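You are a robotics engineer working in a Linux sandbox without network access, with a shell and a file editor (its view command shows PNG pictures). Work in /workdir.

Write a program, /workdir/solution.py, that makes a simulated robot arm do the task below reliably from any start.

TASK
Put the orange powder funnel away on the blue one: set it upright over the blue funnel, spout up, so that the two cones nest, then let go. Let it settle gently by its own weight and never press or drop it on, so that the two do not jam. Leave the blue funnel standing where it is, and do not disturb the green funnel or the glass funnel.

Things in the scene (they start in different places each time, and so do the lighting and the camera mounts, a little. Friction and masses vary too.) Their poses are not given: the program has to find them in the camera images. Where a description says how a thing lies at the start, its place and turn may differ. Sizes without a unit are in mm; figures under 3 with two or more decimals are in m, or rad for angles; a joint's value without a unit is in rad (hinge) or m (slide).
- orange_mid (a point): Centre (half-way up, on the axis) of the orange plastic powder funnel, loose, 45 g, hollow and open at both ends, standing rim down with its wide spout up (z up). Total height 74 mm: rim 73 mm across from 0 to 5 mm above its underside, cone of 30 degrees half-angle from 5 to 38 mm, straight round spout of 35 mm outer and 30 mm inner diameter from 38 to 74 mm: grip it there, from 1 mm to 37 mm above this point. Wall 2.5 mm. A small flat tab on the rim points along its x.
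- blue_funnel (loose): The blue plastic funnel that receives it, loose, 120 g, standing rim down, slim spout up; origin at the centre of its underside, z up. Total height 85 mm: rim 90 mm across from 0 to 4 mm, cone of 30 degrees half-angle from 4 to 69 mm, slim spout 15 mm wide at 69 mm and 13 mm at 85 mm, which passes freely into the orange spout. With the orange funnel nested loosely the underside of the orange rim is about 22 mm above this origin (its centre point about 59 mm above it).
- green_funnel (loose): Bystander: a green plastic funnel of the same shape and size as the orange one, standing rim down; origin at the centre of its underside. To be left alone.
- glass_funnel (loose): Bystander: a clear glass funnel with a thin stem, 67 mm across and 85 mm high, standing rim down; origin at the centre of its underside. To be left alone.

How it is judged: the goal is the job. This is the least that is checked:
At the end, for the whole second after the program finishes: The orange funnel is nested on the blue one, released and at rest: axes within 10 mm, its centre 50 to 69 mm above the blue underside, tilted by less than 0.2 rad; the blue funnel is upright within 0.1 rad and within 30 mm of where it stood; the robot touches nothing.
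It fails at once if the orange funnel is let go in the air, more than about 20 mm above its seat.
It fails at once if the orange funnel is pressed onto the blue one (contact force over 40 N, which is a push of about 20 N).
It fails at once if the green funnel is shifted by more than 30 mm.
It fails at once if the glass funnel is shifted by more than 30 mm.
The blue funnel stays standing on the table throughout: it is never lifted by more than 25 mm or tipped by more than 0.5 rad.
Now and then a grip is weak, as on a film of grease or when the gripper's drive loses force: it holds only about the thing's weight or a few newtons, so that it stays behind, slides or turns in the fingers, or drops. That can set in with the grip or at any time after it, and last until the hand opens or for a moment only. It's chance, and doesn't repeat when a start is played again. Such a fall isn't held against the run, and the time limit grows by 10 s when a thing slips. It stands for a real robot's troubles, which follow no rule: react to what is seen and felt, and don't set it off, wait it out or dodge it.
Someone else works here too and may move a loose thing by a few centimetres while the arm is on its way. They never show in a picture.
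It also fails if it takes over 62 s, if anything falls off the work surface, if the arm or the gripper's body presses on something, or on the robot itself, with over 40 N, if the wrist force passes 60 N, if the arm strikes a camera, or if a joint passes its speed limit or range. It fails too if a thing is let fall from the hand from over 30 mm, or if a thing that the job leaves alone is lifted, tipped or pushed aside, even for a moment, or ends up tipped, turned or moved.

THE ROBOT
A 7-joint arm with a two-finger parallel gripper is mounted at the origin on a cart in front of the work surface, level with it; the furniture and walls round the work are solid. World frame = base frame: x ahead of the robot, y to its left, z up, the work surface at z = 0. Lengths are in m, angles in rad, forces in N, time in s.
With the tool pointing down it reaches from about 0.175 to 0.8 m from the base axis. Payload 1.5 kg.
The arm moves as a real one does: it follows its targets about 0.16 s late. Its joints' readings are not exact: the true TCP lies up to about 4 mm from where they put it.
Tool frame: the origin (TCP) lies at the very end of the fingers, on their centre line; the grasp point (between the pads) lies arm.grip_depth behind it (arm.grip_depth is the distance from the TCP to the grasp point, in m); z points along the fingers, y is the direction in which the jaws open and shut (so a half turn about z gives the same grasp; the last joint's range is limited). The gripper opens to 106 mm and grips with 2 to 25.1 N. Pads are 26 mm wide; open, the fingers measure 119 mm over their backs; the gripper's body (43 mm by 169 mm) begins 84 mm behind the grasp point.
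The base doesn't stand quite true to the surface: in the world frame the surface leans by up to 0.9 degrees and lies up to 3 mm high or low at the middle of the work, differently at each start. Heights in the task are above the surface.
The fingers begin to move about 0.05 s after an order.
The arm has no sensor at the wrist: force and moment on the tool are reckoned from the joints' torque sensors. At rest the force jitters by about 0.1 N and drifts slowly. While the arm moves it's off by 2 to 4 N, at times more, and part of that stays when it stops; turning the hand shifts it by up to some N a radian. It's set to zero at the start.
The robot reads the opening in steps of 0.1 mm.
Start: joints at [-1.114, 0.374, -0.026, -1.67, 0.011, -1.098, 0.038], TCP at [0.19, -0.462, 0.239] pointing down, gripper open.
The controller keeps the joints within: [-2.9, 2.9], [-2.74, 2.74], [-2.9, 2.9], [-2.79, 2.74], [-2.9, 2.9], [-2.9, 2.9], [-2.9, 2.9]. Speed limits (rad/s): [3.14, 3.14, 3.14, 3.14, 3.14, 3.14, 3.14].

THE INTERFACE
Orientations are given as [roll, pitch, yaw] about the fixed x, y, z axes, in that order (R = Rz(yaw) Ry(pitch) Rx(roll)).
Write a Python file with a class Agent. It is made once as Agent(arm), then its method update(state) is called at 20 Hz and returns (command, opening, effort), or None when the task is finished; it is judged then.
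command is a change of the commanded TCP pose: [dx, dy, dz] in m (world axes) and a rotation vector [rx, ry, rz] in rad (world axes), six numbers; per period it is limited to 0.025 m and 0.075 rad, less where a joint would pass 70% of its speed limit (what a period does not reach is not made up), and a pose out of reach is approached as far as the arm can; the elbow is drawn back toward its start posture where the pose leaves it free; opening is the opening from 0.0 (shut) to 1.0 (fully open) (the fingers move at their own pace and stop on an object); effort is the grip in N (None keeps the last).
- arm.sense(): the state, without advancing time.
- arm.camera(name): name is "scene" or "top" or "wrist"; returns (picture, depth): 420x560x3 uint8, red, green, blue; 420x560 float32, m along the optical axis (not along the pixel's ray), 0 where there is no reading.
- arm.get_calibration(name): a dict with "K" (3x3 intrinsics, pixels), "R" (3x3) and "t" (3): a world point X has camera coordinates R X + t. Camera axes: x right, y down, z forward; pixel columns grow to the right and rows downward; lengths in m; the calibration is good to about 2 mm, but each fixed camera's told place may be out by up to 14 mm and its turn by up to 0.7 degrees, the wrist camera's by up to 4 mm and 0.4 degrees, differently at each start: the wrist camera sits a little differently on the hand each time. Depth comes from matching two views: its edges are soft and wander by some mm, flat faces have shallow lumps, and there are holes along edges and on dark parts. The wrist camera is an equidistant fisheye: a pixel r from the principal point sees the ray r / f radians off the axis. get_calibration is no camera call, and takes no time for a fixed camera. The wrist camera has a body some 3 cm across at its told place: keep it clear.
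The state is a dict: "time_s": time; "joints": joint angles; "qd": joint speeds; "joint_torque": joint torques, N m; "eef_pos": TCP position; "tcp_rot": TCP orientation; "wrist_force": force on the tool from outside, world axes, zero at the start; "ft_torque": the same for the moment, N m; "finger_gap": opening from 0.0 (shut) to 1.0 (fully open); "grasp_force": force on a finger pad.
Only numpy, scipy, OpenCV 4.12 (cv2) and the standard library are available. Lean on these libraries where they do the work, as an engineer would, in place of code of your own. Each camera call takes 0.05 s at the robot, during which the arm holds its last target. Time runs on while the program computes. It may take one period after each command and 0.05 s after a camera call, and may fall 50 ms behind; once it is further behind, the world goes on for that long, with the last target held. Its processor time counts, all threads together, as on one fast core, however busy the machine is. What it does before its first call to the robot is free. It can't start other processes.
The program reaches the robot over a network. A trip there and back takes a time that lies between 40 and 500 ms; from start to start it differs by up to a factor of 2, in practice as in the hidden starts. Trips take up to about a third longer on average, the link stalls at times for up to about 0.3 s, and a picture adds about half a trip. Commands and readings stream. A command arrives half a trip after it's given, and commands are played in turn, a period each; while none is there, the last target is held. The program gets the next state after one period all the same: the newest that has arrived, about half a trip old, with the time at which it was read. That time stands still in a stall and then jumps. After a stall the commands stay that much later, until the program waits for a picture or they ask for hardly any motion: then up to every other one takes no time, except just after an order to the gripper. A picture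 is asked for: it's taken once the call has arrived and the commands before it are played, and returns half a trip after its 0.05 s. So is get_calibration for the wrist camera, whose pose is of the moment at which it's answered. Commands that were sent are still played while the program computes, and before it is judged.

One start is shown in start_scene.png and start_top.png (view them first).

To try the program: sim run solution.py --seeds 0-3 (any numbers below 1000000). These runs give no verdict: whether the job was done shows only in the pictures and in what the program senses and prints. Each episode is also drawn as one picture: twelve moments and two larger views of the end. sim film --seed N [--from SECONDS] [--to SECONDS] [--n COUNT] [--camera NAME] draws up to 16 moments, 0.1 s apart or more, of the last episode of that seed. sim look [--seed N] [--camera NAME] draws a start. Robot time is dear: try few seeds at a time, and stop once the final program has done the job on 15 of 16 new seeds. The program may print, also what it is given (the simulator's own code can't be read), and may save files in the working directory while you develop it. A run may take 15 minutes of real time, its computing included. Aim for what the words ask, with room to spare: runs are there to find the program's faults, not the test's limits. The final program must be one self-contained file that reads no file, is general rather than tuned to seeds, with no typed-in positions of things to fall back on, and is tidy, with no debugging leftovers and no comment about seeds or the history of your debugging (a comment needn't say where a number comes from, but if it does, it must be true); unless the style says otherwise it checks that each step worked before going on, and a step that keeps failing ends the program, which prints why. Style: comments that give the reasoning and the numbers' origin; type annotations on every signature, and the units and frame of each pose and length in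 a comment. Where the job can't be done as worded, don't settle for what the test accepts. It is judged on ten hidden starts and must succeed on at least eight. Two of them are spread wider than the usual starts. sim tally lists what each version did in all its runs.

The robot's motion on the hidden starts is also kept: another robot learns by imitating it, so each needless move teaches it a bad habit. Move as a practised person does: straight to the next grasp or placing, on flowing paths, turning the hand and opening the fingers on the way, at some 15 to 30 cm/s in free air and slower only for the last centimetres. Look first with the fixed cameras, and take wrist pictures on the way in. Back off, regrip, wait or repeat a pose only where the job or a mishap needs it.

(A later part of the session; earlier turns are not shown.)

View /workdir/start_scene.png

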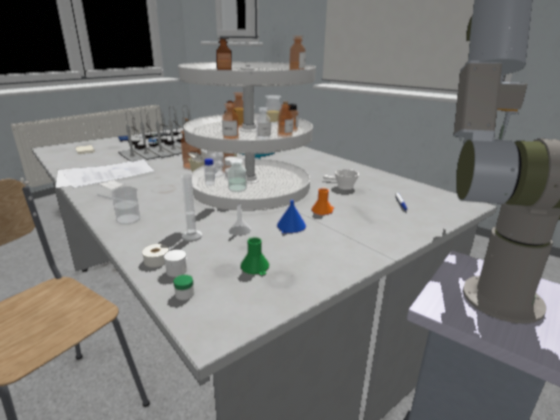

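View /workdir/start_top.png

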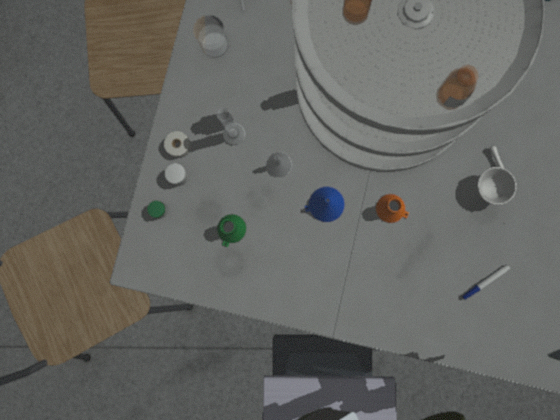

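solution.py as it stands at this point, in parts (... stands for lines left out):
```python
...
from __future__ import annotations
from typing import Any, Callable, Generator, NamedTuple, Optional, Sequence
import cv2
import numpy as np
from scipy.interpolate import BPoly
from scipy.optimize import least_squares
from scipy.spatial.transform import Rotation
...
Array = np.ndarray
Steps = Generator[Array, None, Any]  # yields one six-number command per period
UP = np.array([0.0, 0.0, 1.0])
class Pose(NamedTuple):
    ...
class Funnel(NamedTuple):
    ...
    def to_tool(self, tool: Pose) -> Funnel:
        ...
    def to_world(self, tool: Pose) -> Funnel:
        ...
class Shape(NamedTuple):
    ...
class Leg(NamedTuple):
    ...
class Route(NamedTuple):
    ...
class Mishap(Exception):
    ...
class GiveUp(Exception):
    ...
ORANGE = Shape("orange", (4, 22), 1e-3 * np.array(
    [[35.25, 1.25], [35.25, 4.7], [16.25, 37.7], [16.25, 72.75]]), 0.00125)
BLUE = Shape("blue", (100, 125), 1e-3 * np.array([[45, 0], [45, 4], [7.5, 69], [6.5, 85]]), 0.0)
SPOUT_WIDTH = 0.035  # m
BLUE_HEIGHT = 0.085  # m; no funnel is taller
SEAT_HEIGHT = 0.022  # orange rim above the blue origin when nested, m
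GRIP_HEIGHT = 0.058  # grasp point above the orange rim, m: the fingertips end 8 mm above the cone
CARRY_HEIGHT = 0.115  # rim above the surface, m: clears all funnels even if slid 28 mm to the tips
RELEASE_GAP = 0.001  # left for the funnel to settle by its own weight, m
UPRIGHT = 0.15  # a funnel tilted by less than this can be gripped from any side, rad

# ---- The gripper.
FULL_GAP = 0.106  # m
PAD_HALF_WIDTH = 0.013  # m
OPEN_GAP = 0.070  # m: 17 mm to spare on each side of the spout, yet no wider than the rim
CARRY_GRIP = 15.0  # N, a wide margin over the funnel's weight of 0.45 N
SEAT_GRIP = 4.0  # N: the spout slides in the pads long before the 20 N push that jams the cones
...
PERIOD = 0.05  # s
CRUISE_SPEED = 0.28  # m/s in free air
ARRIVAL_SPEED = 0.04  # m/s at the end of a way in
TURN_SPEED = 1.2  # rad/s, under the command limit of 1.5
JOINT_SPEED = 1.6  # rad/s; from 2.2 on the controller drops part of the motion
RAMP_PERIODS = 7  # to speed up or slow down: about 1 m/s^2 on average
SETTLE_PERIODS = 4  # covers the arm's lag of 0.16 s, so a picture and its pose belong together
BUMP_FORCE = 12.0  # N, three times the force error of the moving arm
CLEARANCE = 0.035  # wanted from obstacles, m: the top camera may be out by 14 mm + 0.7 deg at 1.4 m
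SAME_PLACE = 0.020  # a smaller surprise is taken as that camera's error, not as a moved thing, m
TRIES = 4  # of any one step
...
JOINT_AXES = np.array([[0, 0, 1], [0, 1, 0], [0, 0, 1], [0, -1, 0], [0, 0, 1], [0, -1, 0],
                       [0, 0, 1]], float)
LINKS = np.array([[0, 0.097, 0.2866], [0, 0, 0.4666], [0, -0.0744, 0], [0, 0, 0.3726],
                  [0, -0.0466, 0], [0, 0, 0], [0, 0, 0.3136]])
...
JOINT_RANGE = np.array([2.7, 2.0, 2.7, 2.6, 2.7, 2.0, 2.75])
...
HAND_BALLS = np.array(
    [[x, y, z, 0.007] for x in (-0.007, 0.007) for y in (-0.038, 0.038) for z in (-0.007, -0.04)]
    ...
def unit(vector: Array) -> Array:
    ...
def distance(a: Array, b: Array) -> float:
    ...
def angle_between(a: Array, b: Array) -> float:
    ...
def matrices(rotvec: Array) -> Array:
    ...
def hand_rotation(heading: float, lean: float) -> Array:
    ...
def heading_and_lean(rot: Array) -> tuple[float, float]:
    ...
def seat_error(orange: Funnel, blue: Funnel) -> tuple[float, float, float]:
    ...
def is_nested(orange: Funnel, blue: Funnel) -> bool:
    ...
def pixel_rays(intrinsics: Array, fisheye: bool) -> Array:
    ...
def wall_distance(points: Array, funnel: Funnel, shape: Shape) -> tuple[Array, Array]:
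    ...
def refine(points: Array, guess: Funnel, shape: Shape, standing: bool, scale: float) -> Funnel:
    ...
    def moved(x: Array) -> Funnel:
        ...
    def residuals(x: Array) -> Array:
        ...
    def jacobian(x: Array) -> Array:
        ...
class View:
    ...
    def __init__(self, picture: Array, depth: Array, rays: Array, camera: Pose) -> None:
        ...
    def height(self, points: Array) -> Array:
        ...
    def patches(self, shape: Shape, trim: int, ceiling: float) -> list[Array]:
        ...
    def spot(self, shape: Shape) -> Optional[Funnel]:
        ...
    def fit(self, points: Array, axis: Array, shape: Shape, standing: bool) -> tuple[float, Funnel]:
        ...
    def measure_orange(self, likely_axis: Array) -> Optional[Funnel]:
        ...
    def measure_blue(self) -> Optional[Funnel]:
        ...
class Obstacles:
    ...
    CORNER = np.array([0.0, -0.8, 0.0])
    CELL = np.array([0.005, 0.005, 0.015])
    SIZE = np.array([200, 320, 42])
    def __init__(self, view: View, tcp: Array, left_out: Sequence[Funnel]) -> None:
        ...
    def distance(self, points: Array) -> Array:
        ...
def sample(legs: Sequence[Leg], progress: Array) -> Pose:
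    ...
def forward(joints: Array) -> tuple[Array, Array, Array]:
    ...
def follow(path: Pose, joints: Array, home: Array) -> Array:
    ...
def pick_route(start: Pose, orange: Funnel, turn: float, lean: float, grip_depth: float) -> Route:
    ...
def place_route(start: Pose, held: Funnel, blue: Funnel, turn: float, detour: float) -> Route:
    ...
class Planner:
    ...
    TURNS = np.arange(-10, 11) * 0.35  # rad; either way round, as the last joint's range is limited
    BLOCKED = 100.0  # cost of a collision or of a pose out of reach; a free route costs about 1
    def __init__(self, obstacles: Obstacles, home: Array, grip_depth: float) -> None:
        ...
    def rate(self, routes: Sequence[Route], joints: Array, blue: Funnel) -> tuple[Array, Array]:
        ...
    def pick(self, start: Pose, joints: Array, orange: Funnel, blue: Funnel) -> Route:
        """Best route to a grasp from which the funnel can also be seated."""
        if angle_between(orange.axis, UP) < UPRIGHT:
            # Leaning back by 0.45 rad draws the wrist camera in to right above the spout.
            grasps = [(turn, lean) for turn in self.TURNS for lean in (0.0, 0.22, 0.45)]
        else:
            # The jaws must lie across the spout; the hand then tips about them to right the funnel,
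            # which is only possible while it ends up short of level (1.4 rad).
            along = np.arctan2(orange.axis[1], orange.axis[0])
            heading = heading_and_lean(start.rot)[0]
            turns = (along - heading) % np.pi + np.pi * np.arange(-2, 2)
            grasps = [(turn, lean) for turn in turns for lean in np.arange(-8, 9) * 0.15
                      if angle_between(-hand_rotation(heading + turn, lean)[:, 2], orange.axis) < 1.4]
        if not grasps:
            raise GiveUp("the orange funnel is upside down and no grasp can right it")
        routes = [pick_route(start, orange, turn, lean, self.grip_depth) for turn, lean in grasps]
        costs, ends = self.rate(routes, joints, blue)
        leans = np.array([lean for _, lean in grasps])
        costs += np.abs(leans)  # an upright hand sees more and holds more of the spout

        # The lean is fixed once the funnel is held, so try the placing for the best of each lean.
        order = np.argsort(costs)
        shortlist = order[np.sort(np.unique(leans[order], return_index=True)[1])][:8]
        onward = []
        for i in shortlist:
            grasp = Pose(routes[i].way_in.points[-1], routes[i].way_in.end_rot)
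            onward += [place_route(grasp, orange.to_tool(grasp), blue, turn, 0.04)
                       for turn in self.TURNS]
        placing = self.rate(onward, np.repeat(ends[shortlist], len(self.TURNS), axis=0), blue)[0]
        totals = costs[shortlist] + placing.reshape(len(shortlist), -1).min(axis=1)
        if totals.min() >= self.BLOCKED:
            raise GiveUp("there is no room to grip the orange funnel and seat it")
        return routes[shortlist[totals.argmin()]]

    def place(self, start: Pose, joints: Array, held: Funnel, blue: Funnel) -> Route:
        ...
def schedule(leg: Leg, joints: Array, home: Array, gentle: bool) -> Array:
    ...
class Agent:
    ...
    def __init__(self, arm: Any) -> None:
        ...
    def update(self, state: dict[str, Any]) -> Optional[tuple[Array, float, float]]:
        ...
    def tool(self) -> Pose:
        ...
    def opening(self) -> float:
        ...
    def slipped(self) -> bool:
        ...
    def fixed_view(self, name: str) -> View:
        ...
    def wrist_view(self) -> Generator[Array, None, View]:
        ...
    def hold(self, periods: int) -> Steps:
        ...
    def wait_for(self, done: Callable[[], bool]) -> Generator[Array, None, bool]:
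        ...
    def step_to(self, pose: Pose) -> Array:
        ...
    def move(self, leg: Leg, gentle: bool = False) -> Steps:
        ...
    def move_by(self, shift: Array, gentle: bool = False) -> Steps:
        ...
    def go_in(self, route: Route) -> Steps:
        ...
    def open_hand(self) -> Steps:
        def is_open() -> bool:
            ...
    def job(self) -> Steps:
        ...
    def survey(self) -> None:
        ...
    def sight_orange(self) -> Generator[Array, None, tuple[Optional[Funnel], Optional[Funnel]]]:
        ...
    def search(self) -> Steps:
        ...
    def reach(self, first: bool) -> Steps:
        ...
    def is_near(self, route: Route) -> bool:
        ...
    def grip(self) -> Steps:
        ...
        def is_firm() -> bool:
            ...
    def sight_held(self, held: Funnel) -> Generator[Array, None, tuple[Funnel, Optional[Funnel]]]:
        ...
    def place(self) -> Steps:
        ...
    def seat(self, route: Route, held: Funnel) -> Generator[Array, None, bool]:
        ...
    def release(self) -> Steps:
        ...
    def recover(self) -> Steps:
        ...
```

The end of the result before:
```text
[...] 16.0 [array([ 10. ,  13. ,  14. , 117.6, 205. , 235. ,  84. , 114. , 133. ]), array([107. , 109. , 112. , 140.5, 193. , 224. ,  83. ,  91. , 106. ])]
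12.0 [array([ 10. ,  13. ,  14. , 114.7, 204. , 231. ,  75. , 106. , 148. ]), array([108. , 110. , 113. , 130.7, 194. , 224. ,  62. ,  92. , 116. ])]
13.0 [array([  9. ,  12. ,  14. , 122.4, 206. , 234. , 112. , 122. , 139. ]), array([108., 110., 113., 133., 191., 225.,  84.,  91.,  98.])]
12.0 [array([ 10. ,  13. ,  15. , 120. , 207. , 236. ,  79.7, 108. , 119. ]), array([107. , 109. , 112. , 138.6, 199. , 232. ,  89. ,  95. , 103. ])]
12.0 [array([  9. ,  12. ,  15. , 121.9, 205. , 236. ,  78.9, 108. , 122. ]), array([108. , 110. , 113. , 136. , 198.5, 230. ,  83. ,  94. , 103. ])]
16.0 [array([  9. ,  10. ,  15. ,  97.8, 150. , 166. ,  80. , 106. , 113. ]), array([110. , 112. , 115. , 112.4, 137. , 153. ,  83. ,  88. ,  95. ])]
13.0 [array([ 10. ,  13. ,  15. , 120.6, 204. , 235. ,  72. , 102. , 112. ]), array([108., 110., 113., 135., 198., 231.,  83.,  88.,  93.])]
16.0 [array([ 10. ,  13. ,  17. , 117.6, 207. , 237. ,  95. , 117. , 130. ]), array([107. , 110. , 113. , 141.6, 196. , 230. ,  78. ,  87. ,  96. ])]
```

```bash
cd /workdir; cat > dev/tail.py <<'E'

import pickle as _pk, time as _tm
np.set_printoptions(precision=3,suppress=True,linewidth=170)
_A=Agent
class Agent(_A):
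    def __init__(s,arm):
        s.id=int(_tm.time()*10)%1000000; s.k=0; s.lastf=0; print('id',s.id); super().__init__(arm)
    def update(s,st):
        f=st['grasp_force']
        if s.gap==0 and abs(f-s.lastf)>3: print('      t=%.2f grip %.1f gap %.1f'%(st['time_s'],f,st['finger_gap']*106),st['eef_pos']); s.lastf=f
        return super().update(st)
    def survey(s):
        super().survey(); print('survey',s.orange.origin,s.blue.origin)
    def wrist_view(s):
        tg=s.target
        v=yield from super().wrist_view()
        print('  pic t=%.2f drift'%s.state['time_s'],np.round(1e3*(s.target.pos-tg.pos),1),'qd %.3f'%abs(s.state['qd']).max(),'q',np.round(s.state['joints'],2),'F',np.round(s.state['wrist_force'],1))
        mo,mb=v.measure_orange,v.measure_blue; r={}
        def o(a):
            r['o']=x=mo(a); print('     o',x and (x.origin,x.axis),x and np.round(1e3*x.to_tool(s.target).origin,1)); return x
        def b(*a):
            x=mb(*a); print('     b',x and x.origin, r.get('o') and np.round(1e3*np.array(seat_error(r['o'],x or s.blue)),1)); return x
        v.measure_orange,v.measure_blue=o,b
        return v
    def move(s,leg,gentle=False):
        print('move t=%.2f'%s.state['time_s'],leg.points[-1],np.array(heading_and_lean(leg.end_rot)),'turn %.2f'%leg.turn)
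        yield from super().move(leg,gentle)
E
cat solution.py dev/tail.py > dev/dbg.py; sim run dev/dbg.py --seeds 1-4
```

```text
seed 1: ran (11.96 s, 0.07 s of it while the program computed)
  peaks (forces smoothed over 0.04 s; joint_speed as a share of its limit): {'wrist_N': 4.33, 'joint_speed': 0.19}
  printed:
    id 152832
    survey [0.555 0.065 0.   ] [ 0.475 -0.336  0.   ]
    move t=0.08 [0.555 0.065 0.115] [0.219 0.   ] turn 1.40
      pic t=3.62 drift [ 0.2 -4.3  3.1] qd 0.049 q [-0.03  0.56  0.27 -1.73 -0.19 -0.87  0.1 ] F [ 2.4  8.6 -0.4]
         o (array([ 0.566,  0.048, -0.002]), array([ 0.021, -0.002,  1.   ])) [  6.7  14.8 120.3]
         b None [394.3 -24.1  21.5]
    move t=3.62 [0.567 0.048 0.044] [0.218 0.   ] turn 0.00
          t=5.06 grip 15.0 gap 34.9 [0.568 0.048 0.044]
    move t=5.06 [ 0.454 -0.308  0.162] [0.218 0.02 ] turn 0.00
      pic t=7.47 drift [ 1.3  2.  -0.1] qd 0.009 q [-0.58  0.52  0.04 -1.66 -0.01 -0.94 -0.76] F [0.6 7.7 0.1]
         o (array([ 0.453, -0.305,  0.117]), array([-0.002,  0.005,  1.   ])) [-2.9 -2.1 45.5]
         b [ 0.478 -0.361 -0.001] [62.7 95.2 20.7]
    move t=7.47 [ 0.481 -0.362  0.067] [0.221 0.004] turn 0.00
          t=8.21 grip 4.0 gap 35.2 [ 0.478 -0.36   0.124]
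      pic t=9.19 drift [-0.3 -1.4  0.4] qd 0.003 q [-0.64  0.75  0.05 -1.54 -0.04 -0.86 -0.8 ] F [1.4 8.5 4.2]
         o (array([ 0.478, -0.362,  0.022]), array([ 0.014, -0.007,  1.   ])) [-2.6 -2.3 45.3]
         b [ 0.478 -0.362 -0.   ] [0.8 0.9 6. ]
    move t=9.49 [ 0.481 -0.364  0.138] [0.219 0.004] turn 0.00
      pic t=10.58 drift [-0.8  0.4 -1.7] qd 0.006 q [-0.65  0.66  0.05 -1.49 -0.03 -1.   -0.8 ] F [ 2.9  8.  -0.1]
         o (array([ 0.478, -0.362,  0.023]), array([ 0.007, -0.015,  1.   ])) [ -1.7  -1.7 113.5]
         b [ 0.478 -0.362 -0.   ] [ 0.7  0.7 16.6]
    Nested: 0.7 mm off the axis, +0.7 mm from the nominal seat, tilted 0.017 rad.
seed 2: ran (11.86 s, 0.08 s of it while the program computed)
  peaks (forces smoothed over 0.04 s; joint_speed as a share of its limit): {'wrist_N': 4.1, 'joint_speed': 0.18}; upsets: ['orange_funnel was moved 19 mm at 3.4 s']
  printed:
    id 152833
    survey [0.468 0.307 0.   ] [0.449 0.124 0.   ]
    move t=0.07 [0.468 0.307 0.115] [0.569 0.   ] turn 1.75
      pic t=4.20 drift [ 0.  -4.6  3.1] qd 0.063 q [ 0.38  0.55  0.34 -1.75 -0.23 -0.87  0.26] F [-1.1  0.9  1.3]
         o (array([ 0.472,  0.294, -0.001]), array([-0.003, -0.013,  1.   ])) [ -2.2   8.6 119.1]
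         b None [171.5 -23.   13.2]
    move t=4.20 [0.472 0.293 0.045] [ 0.568 -0.   ] turn 0.00
          t=5.65 grip 15.0 gap 34.8 [0.472 0.294 0.045]
    move t=5.65 [0.43  0.14  0.162] [ 0.219 -0.01 ] turn -0.35
      pic t=7.33 drift [1.  2.  0.3] qd 0.022 q [ 0.39  0.39 -0.02 -1.9   0.   -0.87  0.15] F [-2.   2.9  0. ]
         o (array([0.43 , 0.139, 0.116]), array([-0.   ,  0.014,  1.   ])) [-1.9  1.6 46. ]
         b [ 0.437  0.114 -0.002] [27.8 96.8 20.7]
    move t=7.33 [0.438 0.115 0.067] [ 0.22  -0.001] turn 0.00
          t=8.03 grip 4.0 gap 34.4 [0.438 0.114 0.117]
      pic t=9.01 drift [-0.4 -0.6 -0.4] qd 0.008 q [ 0.33  0.55 -0.03 -1.98  0.05 -0.61  0.03] F [0.  1.4 2.7]
         o (array([0.436, 0.113, 0.02 ]), array([-0.002, -0.008,  1.   ])) [-1.9  1.6 46.1]
         b [ 0.437  0.114 -0.002] [0.6 0.6 1.9]
    move t=9.30 [0.438 0.114 0.136] [ 0.219 -0.002] turn 0.00
      pic t=10.47 drift [-0.8 -0.6 -1.2] qd 0.008 q [ 0.34  0.43 -0.05 -1.92  0.05 -0.79  0.04] F [-0.3  1.1 -1.9]
         o (array([0.437, 0.113, 0.02 ]), array([-0.004, -0.013,  1.   ])) [ -0.3   2.  114.7]
         b [ 0.436  0.114 -0.002] [1.  0.3 7.6]
    Nested: 1.0 mm off the axis, +0.3 mm from the nominal seat, tilted 0.008 rad.
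seed 3: ran (11.5 s, 0.13 s of it while the program computed)
  peaks (forces smoothed over 0.04 s; joint_speed as a share of its limit): {'wrist_N': 2.11, 'joint_speed': 0.53}; upsets: ['orange_funnel was moved 25 mm at 2.2 s']
  printed:
    id 152833
    survey [ 0.552 -0.065  0.   ] [ 0.588 -0.25   0.   ]
    move t=0.09 [ 0.547 -0.065  0.115] [-0.13  0.22] turn 1.05
      pic t=3.34 drift [-1.4 -1.1  1. ] qd 0.030 q [-0.17  0.48  0.13 -1.93 -0.16 -0.52  0.21] F [-2.4 -1.6 -1.6]
         o (array([ 0.539, -0.034, -0.004]), array([-0.023, -0.015,  1.   ])) [-37.3 -30.4 114.4]
         b [ 0.588 -0.243 -0.004] [214.2 -22.6  13.2]
    move t=3.34 [ 0.54  -0.036  0.043] [-0.132  0.22 ] turn 0.00
          t=4.89 grip 15.1 gap 34.5 [ 0.54  -0.035  0.042]
    move t=4.89 [ 0.55  -0.233  0.158] [0.917 0.213] turn 1.05
      pic t=6.91 drift [ 0.1  1.2 -0.3] qd 0.045 q [-0.71  0.55  0.36 -1.63  0.02 -0.92 -1.33] F [-3.9 -0.7 -1.7]
         o (array([ 0.549, -0.235,  0.112]), array([-0.009,  0.011,  1.   ])) [-12.4   0.4  43.4]
         b [ 0.588 -0.244 -0.003] [39.5 94.  16.5]
    move t=6.91 [ 0.589 -0.242  0.065] [0.919 0.225] turn 0.00
          t=7.71 grip 4.0 gap 34.8 [ 0.588 -0.242  0.116]
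      pic t=8.69 drift [-0.2 -0.3 -0.3] qd 0.019 q [-0.63  0.75  0.28 -1.53  0.04 -0.82 -1.38] F [-3.5 -1.5 -0.6]
         o (array([ 0.588, -0.244,  0.019]), array([-0.009, -0.009,  1.   ])) [-12.4   0.3  43.4]
         b [ 0.589 -0.244 -0.004] [1.  0.7 3.3]
    move t=8.99 [ 0.584 -0.248  0.134] [0.918 0.225] turn 0.00
      pic t=10.12 drift [-0.1 -0.8 -0.8] qd 0.014 q [-0.63  0.66  0.25 -1.48  0.08 -0.96 -1.4 ] F [-2.6 -0.8 -1.8]
         o (array([ 0.588, -0.244,  0.02 ]), array([-0.007, -0.016,  1.   ])) [-19.3  -0.6 111.9]
         b [ 0.588 -0.244 -0.003] [ 0.6  0.4 10.5]
    Nested: 0.6 mm off the axis, +0.4 mm from the nominal seat, tilted 0.011 rad.
seed 4: ran (12.85 s, 0.06 s of it while the program computed)
  peaks (forces smoothed over 0.04 s; joint_speed as a share of its limit): {'wrist_N': 6.15, 'joint_speed': 0.2}
  printed:
    id 152833
    survey [0.611 0.276 0.   ] [ 0.473 -0.007  0.   ]
    move t=0.10 [0.611 0.276 0.115] [ 0.569 -0.   ] turn 1.75
      pic t=4.57 drift [ 0.3 -4.   2.7] qd 0.033 q [ 0.25  0.75  0.36 -1.37 -0.28 -1.07  0.09] F [ 7.1 -0.7  0.1]
         o (array([ 0.622,  0.268, -0.003]), array([ 0.02 , -0.005,  1.   ])) [  6.    8.5 121. ]
         b None [313.2 -25.2  20.1]
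    move t=4.57 [0.623 0.268 0.043] [ 0.569 -0.   ] turn 0.00
          t=6.01 grip 7.8 gap 35.0 [0.623 0.269 0.043]
          t=6.07 grip 15.0 gap 34.9 [0.623 0.269 0.043]
    move t=6.07 [0.463 0.009 0.162] [0.218 0.014] turn -0.35
      pic t=8.30 drift [1.3 1.6 1.1] qd 0.012 q [ 0.12  0.39 -0.05 -1.88  0.01 -0.84 -0.15] F [ 7.2  1.6 -0.3]
         o (array([0.464, 0.009, 0.117]), array([-0.002,  0.011,  1.   ])) [-2.1  0.5 46.2]
         b [ 0.482 -0.015 -0.001] [31.7 95.7 18.5]
    move t=8.30 [ 0.484 -0.014  0.068] [0.22  0.004] turn 0.00
          t=9.04 grip 4.0 gap 35.3 [ 0.484 -0.015  0.116]
      pic t=10.03 drift [-0.1 -0.9 -0.3] qd 0.004 q [ 0.05  0.59 -0.04 -1.89  0.03 -0.66 -0.23] F [ 7.1 -0.6  6.5]
         o (array([ 0.483, -0.015,  0.022]), array([ 0.008, -0.001,  1.   ])) [-1.7  0.4 46.2]
         b None [0.9 0.7 7.1]
    move t=10.32 [ 0.484 -0.015  0.138] [0.219 0.003] turn 0.00
      pic t=11.46 drift [-1.5 -0.  -1.8] qd 0.006 q [ 0.06  0.48 -0.05 -1.84  0.03 -0.82 -0.23] F [5.5 0.6 0.3]
         o (array([ 0.483, -0.015,  0.023]), array([ 0.008, -0.007,  1.   ])) [  0.2   0.5 113.6]
         b None [ 0.8  1.6 11.2]
    Nested: 0.8 mm off the axis, +1.6 mm from the nominal seat, tilted 0.011 rad.
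seed 1 drawn, picture: /workdir/pics/film_7_1.png
seed 2 drawn, picture: /workdir/pics/film_7_2.png
seed 3 drawn, picture: /workdir/pics/film_7_3.png
seed 4 drawn, picture: /workdir/pics/film_7_4.png
4 run
```

View /workdir/pics/film_7_3.png

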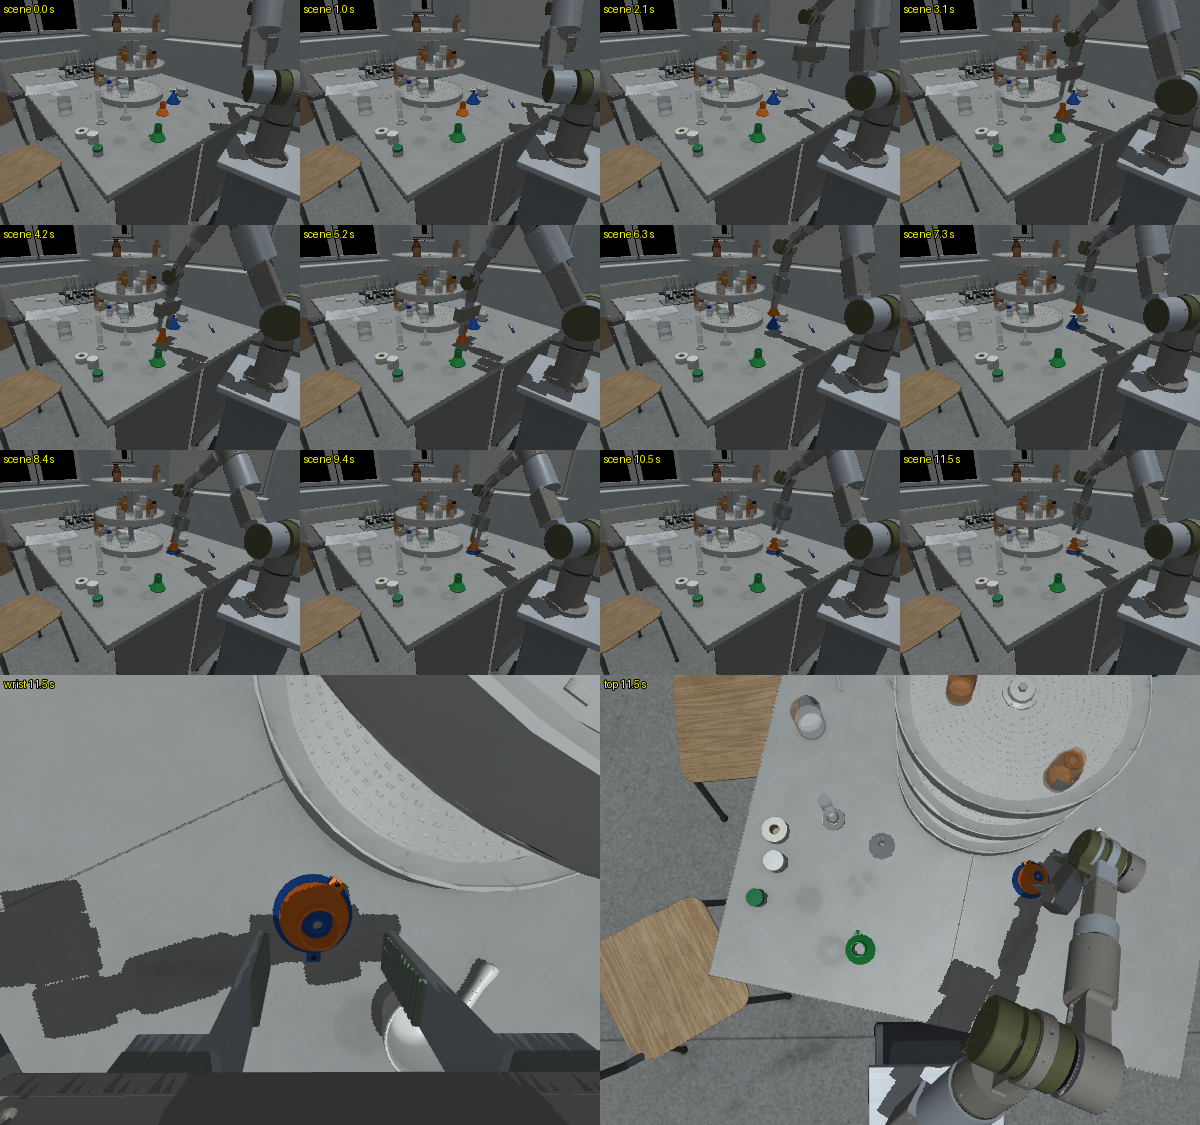

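```bash
cd /workdir; python3 - <<'E'
s=open('solution.py').read()
s=s.replace("RELEASE_GAP = 0.001  # left for the funnel to settle by its own weight, m","RELEASE_GAP = 0.003  # m left to settle by weight; 1 mm off the axis, the cones meet 1.7 mm early")
open('solution.py','w').write(s)
E
cat > dev/plan.py <<'E'
import sys,pickle,glob,time;sys.path.insert(0,'.')
from solution import *
np.set_printoptions(precision=2,suppress=True,linewidth=170)
d=pickle.load(open(sorted(glob.glob('data/p_*'))[0],'rb'));st=d['st'];im,dp,cal=d['top']
v=View(im,dp,pixel_rays(cal['K'],False),Pose(-cal['R'].T@cal['t'],cal['R'].T))
ob=Obstacles(v,st['eef_pos'],[v.spot(ORANGE),v.spot(BLUE)]);H=st['joints']
P=Planner(ob,H,.0115);s=Pose(st['eef_pos'],Rotation.from_euler('xyz',st['tcp_rot']).as_matrix())
rng=np.random.default_rng(0)
def free(r,lo,hi):
    while 1:
        p=np.r_[rng.uniform(lo,hi),0]
        if ob.distance(p)>r:return p
bad=0;L=[]
for i in range(200):
    o=free(.05,[.33,-.45],[.68,.38]);b=free(.055,[.33,-.45],[.68,.38])
    if distance(o,b)<.095:continue
    o,b=Funnel(o,UP),Funnel(b,UP)
    try:
        r=P.pick(s,H,o,b);c,q=P.rate([r],H,b);g=Pose(r.way_in.points[-1],r.way_in.end_rot);r2=P.place(g,q[0],o.to_tool(g),b);c2,_=P.rate([r2],q[0],b)
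        L.append(round(heading_and_lean(g.rot)[1],2))
        if c+c2>3:print(o.origin,b.origin,c,c2,np.array(heading_and_lean(g.rot)),r2.flight.turn)
    except GiveUp as e: print('FAIL',o.origin,b.origin,e)
print(np.unique(L,return_counts=True))
for a in np.arange(12)*np.pi/6:
    res=[]
    for i in range(20):
        o=free(.06,[.40,-.3],[.58,.28]);b=free(.06,[.40,-.35],[.6,.3])
        if distance(o,b)<.11:continue
        b=Funnel(b,UP);r=pick_route(s,Funnel(o,UP),1.18+np.arctan2(o[1],o[0]),0,.0115)
        q=follow(sample([r.flight],np.r_[np.linspace(0,1,20),1]),H,H)[-1,0];s1=Pose(r.flight.points[-1],r.flight.end_rot)
        ax=unit(np.array([np.cos(a),np.sin(a),-.275]));o=Funnel(o-.037*ax*[1,1,0]+[0,0,.0365],ax)
        try: r=P.pick(s1,q,o,b);res.append('%.2f'%heading_and_lean(r.way_in.end_rot)[1])
        except GiveUp: res.append('X')
    print('%.0f'%np.degrees(a),*res)
E
python3 dev/plan.py
```

```bash
cd /workdir; cat solution.py dev/tail.py > dev/dbg.py; sim run dev/dbg.py --seeds 5-10 > dev/o1.txt; grep -E "^seed|peaks|Nested|At |Stopped|Error" dev/o1.txt
```

```text
(array([0.  , 0.22, 0.45]), array([129,  24,  23]))
0 X X X X X X -0.45 -0.45 X X X -0.45 X -0.45
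30 0.45 -0.45 -0.45 -0.45 -0.45 0.45 X X -0.45 -0.45 -0.45 X X X
60 0.45 -0.45 -0.45 -0.45 -0.45 -0.45 0.45 0.45 -0.45 X 0.45 -0.45 X
90 0.45 -0.45 -0.45 0.45 -0.45 -0.45 0.45 -0.45 0.45 0.90 -0.45 0.45 -0.45 X -0.45
120 0.45 0.45 -0.45 0.45 0.45 0.45 0.45 0.45 0.45 -0.45 1.05 0.60 0.45
150 0.45 -0.45 0.45 0.45 0.45 0.45 0.45 -0.45 0.45 0.45 0.45 0.45 0.45 1.20 0.75 0.45 0.45 0.45
180 0.45 0.45 0.45 -0.45 0.45 0.45 0.45 X 0.60 0.90 0.45 0.60 0.45 -0.45 0.45 0.45
210 0.45 -0.45 0.90 0.45 -0.45 0.45 0.45 0.45 -0.45 0.45 -0.45
240 0.45 -0.45 -0.45 0.60 0.45 -0.45 0.45 1.20 -0.45 -0.45 -0.45 -0.45 0.45 0.45 -0.45 0.75
270 0.45 -0.45 0.45 0.90 -0.45 -0.45 1.05 0.45 -0.45 -0.45 -0.45 0.45 0.45 0.45 0.45 0.45
300 0.45 -0.45 -0.45 -0.45 -0.45 -0.45 -0.45 0.45 0.60 -0.45 X 0.45 X
330 X -0.45 0.45 X -0.45 X X X X -0.45 X X 0.45 X
```

```text
seed 5: ran (10.97 s, 0.07 s of it while the program computed)
  peaks (forces smoothed over 0.04 s; joint_speed as a share of its limit): {'wrist_N': 1.53, 'joint_speed': 0.19}
    Nested: 0.5 mm off the axis, +0.8 mm from the nominal seat, tilted 0.020 rad.
seed 6: ran (11.68 s, 0.07 s of it while the program computed)
  peaks (forces smoothed over 0.04 s; joint_speed as a share of its limit): {'wrist_N': 1.7, 'joint_speed': 0.17}
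    Nested: 0.2 mm off the axis, +0.9 mm from the nominal seat, tilted 0.003 rad.
seed 7: ran (10.64 s, 0.07 s of it while the program computed)
  peaks (forces smoothed over 0.04 s; joint_speed as a share of its limit): {'wrist_N': 1.65, 'joint_speed': 0.19}
    Nested: 0.7 mm off the axis, +0.3 mm from the nominal seat, tilted 0.015 rad.
seed 8: ran (13.7 s, 0.07 s of it while the program computed)
  peaks (forces smoothed over 0.04 s; joint_speed as a share of its limit): {'wrist_N': 2.8, 'joint_speed': 0.21}; upsets: ['orange_funnel was moved 16 mm at 3.6 s']
    Nested: 0.5 mm off the axis, +0.9 mm from the nominal seat, tilted 0.024 rad.
seed 9: ran (12.18 s, 0.12 s of it while the program computed)
  peaks (forces smoothed over 0.04 s; joint_speed as a share of its limit): {'wrist_N': 1.56, 'joint_speed': 0.19}; upsets: ['orange_funnel was moved 22 mm at 2.8 s']
    Nested: 1.6 mm off the axis, +0.2 mm from the nominal seat, tilted 0.024 rad.
seed 10: ran (11.37 s, 0.08 s of it while the program computed)
  peaks (forces smoothed over 0.04 s; joint_speed as a share of its limit): {'wrist_N': 1.68, 'joint_speed': 0.18}
    Nested: 1.2 mm off the axis, +0.4 mm from the nominal seat, tilted 0.026 rad.
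seed 5 drawn, picture: /workdir/pics/film_13_5.png
seed 6 drawn, picture: /workdir/pics/film_13_6.png
seed 7 drawn, picture: /workdir/pics/film_13_7.png
seed 8 drawn, picture: /workdir/pics/film_13_8.png
seed 9 drawn, picture: /workdir/pics/film_13_9.png
seed 10 drawn, picture: /workdir/pics/film_13_10.png
```

```bash
cd /workdir; python3 - <<'E'
s=open('solution.py').read()
s=s.replace("""        costs += np.abs(leans)  # an upright hand sees more and holds more of the spout
""","""        # An upright hand sees more and holds more of the spout, at the grasp and at the seat.
        seat_leans = [angle_between(-route.way_in.end_rot[:, 2], orange.axis) for route in routes]
        costs += np.maximum(np.abs(leans), seat_leans)
""")
open('solution.py','w').write(s)
E
cat > dev/drop.py <<'E'

_B=Agent
class Agent(_B):
    n=None
    def place(s):
        if s.n is None: s.n=0
        yield from super().place()
    def update(s,st):
        r=super().update(st)
        if s.n is not None and r is not None:
            s.n+=1
            if AT<=s.n<AT+LEN: r=(r[0],.42,r[2])
        return r
E
mk(){ (cat solution.py dev/tail.py dev/drop.py; echo "AT=$1;LEN=$2") > dev/dbg2.py; }
mk 1 12; sim run dev/dbg2.py --seeds 5; mk 20 6; sim run dev/dbg2.py --seeds 7-8
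```

```text
seed 5: ran (16.4 s, 0.15 s of it while the program computed)
  peaks (forces smoothed over 0.04 s; joint_speed as a share of its limit): {'wrist_N': 1.88, 'joint_speed': 0.19}
  printed:
    id 156239
    survey [ 0.472 -0.098  0.   ] [0.548 0.134 0.   ]
    move t=0.08 [ 0.472 -0.098  0.115] [-0.131  0.   ] turn 1.05
      pic t=3.02 drift [ 0.  -4.2  3.2] qd 0.042 q [-0.3   0.45  0.18 -1.93 -0.12 -0.76  0.08] F [-1.3 -2.8  0.4]
         o (array([ 0.479, -0.105, -0.007]), array([ 0.003, -0.014,  1.   ])) [  6.3   0.9 125.3]
         b [ 0.555  0.131 -0.004] [248. -22.   2.]
    move t=3.02 [ 0.479 -0.106  0.039] [-0.132  0.   ] turn 0.00
          t=4.52 grip 15.1 gap 34.5 [ 0.479 -0.105  0.039]
    move t=4.52 [0.545 0.096 0.16 ] [0.218 0.007] turn 0.35
          t=4.83 grip 0.0 gap 35.4 [ 0.479 -0.105  0.039]
    At 5.8 s the funnel slipped out of the fingers.
      pic t=6.89 drift [ 0.4  0.5 -0.6] qd 0.022 q [ 0.09  0.49  0.13 -1.69 -0.07 -0.96  0.03] F [-1.1 -4.8  0. ]
         o (array([ 0.479, -0.105, -0.007]), array([-0.003, -0.013,  1.   ])) [-93.9 160.4 173.2]
         b [ 0.555  0.131 -0.004] [248.4 -22.    5.3]
    move t=6.89 [ 0.478 -0.106  0.115] [-0.145  0.   ] turn -0.35
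      pic t=8.49 drift [0.6 0.4 0.8] qd 0.006 q [-0.14  0.52 -0.04 -1.84  0.03 -0.78 -0.05] F [-0.2 -2.5  0.4]
         o (array([ 0.478, -0.106, -0.007]), array([ 0.006, -0.014,  1.   ])) [ -0.9   1.3 122.8]
         b [ 0.554  0.131 -0.004] [248.7 -21.8   3.7]
    move t=8.49 [ 0.478 -0.107  0.039] [-0.144  0.   ] turn 0.00
          t=10.00 grip 15.0 gap 34.5 [ 0.478 -0.107  0.039]
    move t=10.00 [0.544 0.095 0.16 ] [0.206 0.008] turn 0.35
      pic t=11.89 drift [-0.8 -1.9 -0.5] qd 0.016 q [ 0.16  0.53  0.07 -1.65 -0.05 -0.95  0.05] F [-3.6 -5.  -0.3]
         o (array([0.543, 0.092, 0.115]), array([ 0.003, -0.007,  1.   ])) [-0.2  1.2 45.1]
         b [ 0.555  0.131 -0.004] [39.5 96.9  4.8]
    move t=11.89 [0.555 0.132 0.066] [0.204 0.009] turn 0.00
          t=12.61 grip 4.0 gap 34.8 [0.555 0.132 0.124]
      pic t=13.62 drift [-0.   1.1 -0.2] qd 0.007 q [ 0.24  0.69  0.05 -1.66 -0.04 -0.78  0.11] F [-0.8 -5.6 -0.5]
         o (array([0.555, 0.132, 0.021]), array([ 0.014, -0.009,  1.   ])) [-0.8  1.4 44.9]
         b [ 0.554  0.131 -0.004] [ 1.2  3.1 12.1]
    move t=13.92 [0.555 0.133 0.136] [0.205 0.009] turn 0.00
      pic t=15.02 drift [-0.1  0.2 -0.9] qd 0.006 q [ 0.25  0.6   0.05 -1.61 -0.03 -0.93  0.09] F [-2.3 -4.2  1.7]
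         o (array([0.554, 0.131, 0.019]), array([0.016, 0.008, 1.   ])) [ -1.3   2.4 115.8]
         b [ 0.554  0.131 -0.004] [ 0.8  0.8 24.5]
    Nested: 0.8 mm off the axis, +0.8 mm from the nominal seat, tilted 0.025 rad.
seed 5 drawn, picture: /workdir/pics/film_14_5.png
1 run
seed 7: ran (16.22 s, 0.17 s of it while the program computed)
  peaks (forces smoothed over 0.04 s; joint_speed as a share of its limit): {'wrist_N': 1.95, 'joint_speed': 0.22}
  printed:
    id 156484
    survey [ 0.425 -0.199  0.   ] [0.559 0.062 0.   ]
    move t=0.09 [ 0.425 -0.199  0.115] [-0.481  0.   ] turn 0.70
      pic t=2.62 drift [-0.5 -4.2  6.1] qd 0.035 q [-0.48  0.44  0.12 -1.95 -0.08 -0.74  0.16] F [-2.2  2.9  0.4]
         o (array([ 0.418, -0.206, -0.003]), array([-0.004, -0.017,  1.   ])) [ -5.9   4.9 124.4]
         b None [303.8 -25.3  17.2]
    move t=2.62 [ 0.418 -0.207  0.043] [-0.482  0.   ] turn 0.00
          t=4.08 grip 15.0 gap 34.5 [ 0.418 -0.206  0.043]
    move t=4.08 [0.533 0.025 0.165] [-0.132  0.005] turn 0.35
          t=5.28 grip 0.0 gap 36.0 [ 0.47  -0.104  0.173]
      pic t=6.13 drift [ 0.7 -1.   0.1] qd 0.026 q [ 0.01  0.49  0.13 -1.71 -0.09 -0.95  0.31] F [-2.9  1.   0.7]
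         o (array([ 0.474, -0.051, -0.001]), array([ 0.002, -0.018,  1.   ])) [-50.7  79.4 167.2]
    At 6.1 s the funnel slipped out of the fingers.
      pic t=7.10 drift [ 0.3  1.3 -0.4] qd 0.019 q [ 0.03  0.49  0.1  -1.7  -0.08 -0.95  0.29] F [-2.4  1.1  1.7]
         o (array([ 0.473, -0.052, -0.001]), array([ 0.006, -0.014,  1.   ])) [-51.2  81.7 166.5]
         b [0.555 0.059 0.001] [137.7 -22.3   7. ]
    move t=7.10 [ 0.474 -0.053  0.115] [-0.131  0.   ] turn 0.00
      pic t=8.40 drift [ 0.6 -0.3  0.8] qd 0.014 q [-0.08  0.48  0.02 -1.9  -0.01 -0.76  0.08] F [-2.2  0.   0.2]
         o (array([ 0.473, -0.053, -0.002]), array([ 0.   , -0.011,  1.   ])) [ -1.9  -0.4 117.3]
         b [ 0.554  0.059 -0.   ] [137.8 -22.1   0.9]
    move t=8.40 [ 0.473 -0.053  0.045] [-0.132  0.   ] turn 0.00
          t=9.91 grip 15.0 gap 34.4 [ 0.472 -0.053  0.044]
    move t=9.91 [0.533 0.028 0.164] [-0.132  0.001] turn 0.00
      pic t=11.71 drift [-0.8 -0.3 -0.6] qd 0.002 q [ 0.09  0.51  0.02 -1.68 -0.01 -0.95  0.24] F [-0.6 -1.4 -0.6]
         o (array([0.534, 0.029, 0.119]), array([ 0.004, -0.013,  1.   ])) [ 1.3 -1.  45.2]
         b [0.556 0.06  0.001] [36.9 96.   5.2]
    move t=11.71 [0.555 0.059 0.071] [-0.132  0.004] turn 0.00
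          t=12.47 grip 4.0 gap 34.7 [0.554 0.058 0.129]
      pic t=13.43 drift [0.4 0.5 0.2] qd 0.004 q [ 0.14  0.68  0.02 -1.68 -0.02 -0.78  0.3 ] F [-2.2  1.   1.3]
         o (array([0.557, 0.06 , 0.026]), array([-0.001, -0.011,  1.   ])) [ 1.2 -0.9 45.1]
         b [0.556 0.059 0.001] [1.7 3.4 1.1]
    move t=13.72 [0.555 0.059 0.141] [-0.131  0.005] turn 0.00
      pic t=14.83 drift [-0.8  0.1 -1.2] qd 0.007 q [ 0.14  0.58  0.02 -1.63 -0.01 -0.93  0.29] F [-2.8  0.2 -2.1]
         o (array([0.556, 0.059, 0.024]), array([0.015, 0.012, 1.   ])) [  1.1  -0.2 116.2]
         b [0.555 0.06  0.001] [ 1.3  0.5 28.2]
    Nested: 1.3 mm off the axis, +0.5 mm from the nominal seat, tilted 0.028 rad.
seed 8: ran (20.0 s, 0.12 s of it while the program computed)
  peaks (forces smoothed over 0.04 s; joint_speed as a share of its limit): {'wrist_N': 3.77, 'joint_speed': 0.2}; upsets: ['orange_funnel was moved 16 mm at 3.6 s']
  printed:
    id 156484
    survey [0.378 0.229 0.   ] [ 0.412 -0.208  0.   ]
    move t=0.15 [0.378 0.229 0.115] [0.569 0.   ] turn 1.75
      pic t=4.40 drift [-0.8 -0.8  0.5] qd 0.038 q [ 0.35  0.38  0.32 -2.08 -0.18 -0.71  0.22] F [ 9.1  3.8 -0.2]
         o (array([ 0.384,  0.249, -0.   ]), array([0.004, 0.009, 1.   ])) [ 17.  -14.1 115.8]
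         b None [458.9 -22.2   9.5]
    move t=4.40 [0.384 0.25  0.046] [ 0.568 -0.   ] turn 0.00
          t=5.95 grip 15.0 gap 34.5 [0.384 0.25  0.046]
    move t=5.95 [ 0.41  -0.173  0.165] [-0.481  0.008] turn -1.05
          t=7.23 grip 0.0 gap 35.4 [0.393 0.124 0.166]
    At 7.8 s the funnel slipped out of the fingers.
      pic t=9.04 drift [ 0.   0.4 -0.3] qd 0.011 q [-0.1   0.37 -0.2  -1.92  0.1  -0.85  0.12] F [ 5.   1.4 -0.1]
         o (array([ 0.413,  0.13 , -0.001]), array([0.005, 0.009, 1.   ])) [-116.6 -234.   170.7]
         b [ 0.41  -0.205  0.001] [334.3 -22.7   7.2]
    move t=9.04 [0.413 0.13  0.115] [-0.126  0.   ] turn 0.35
      pic t=11.02 drift [ 0.  -0.6  0.5] qd 0.010 q [ 0.39  0.43 -0.04 -2.01  0.02 -0.71  0.46] F [7.5 0.2 0.4]
         o (array([ 0.412,  0.13 , -0.   ]), array([0.006, 0.008, 1.   ])) [ -1.2  -0.6 115.7]
         b None [334.9 -22.2   6.3]
    move t=11.02 [0.412 0.131 0.046] [-0.126  0.   ] turn 0.00
          t=12.63 grip 15.0 gap 34.7 [0.412 0.131 0.046]
    move t=12.63 [ 0.412 -0.169  0.166] [-0.826  0.001] turn -0.70
      pic t=15.04 drift [-0.1  1.6 -0.7] qd 0.017 q [-0.15  0.42 -0.24 -1.87  0.13 -0.87  0.37] F [ 2.   0.7 -1.8]
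         o (array([ 0.412, -0.167,  0.119]), array([0.01, 0.  , 1.  ])) [ 0.2 -0.3 45.7]
         b [ 0.412 -0.205  0.001] [37.2 96.8  3.1]
    move t=15.04 [ 0.412 -0.205  0.071] [-0.824  0.001] turn 0.00
          t=15.84 grip 4.0 gap 35.0 [ 0.413 -0.205  0.127]
      pic t=16.86 drift [-0.  -0.8 -0.1] qd 0.011 q [-0.3   0.58 -0.15 -1.93  0.13 -0.64  0.3 ] F [2.5 1.2 0.3]
         o (array([ 0.412, -0.205,  0.026]), array([ 0.013, -0.003,  1.   ])) [-0.2 -0.3 45.5]
         b None [0.8 3.1 6.7]
    move t=17.27 [ 0.412 -0.206  0.141] [-0.826  0.001] turn 0.00
      pic t=18.56 drift [-0.4  0.2 -0.3] qd 0.010 q [-0.3   0.46 -0.14 -1.88  0.08 -0.81  0.34] F [ 3.9  0.1 -1.6]
         o (array([ 0.412, -0.204,  0.024]), array([ 0.014, -0.024,  1.   ])) [ -0.7  -1.6 117.2]
         b None [ 0.3  1.1 27.2]
    Nested: 0.3 mm off the axis, +1.1 mm from the nominal seat, tilted 0.027 rad.
seed 7 drawn, picture: /workdir/pics/film_16_7.png
seed 8 drawn, picture: /workdir/pics/film_16_8.png
2 run
```

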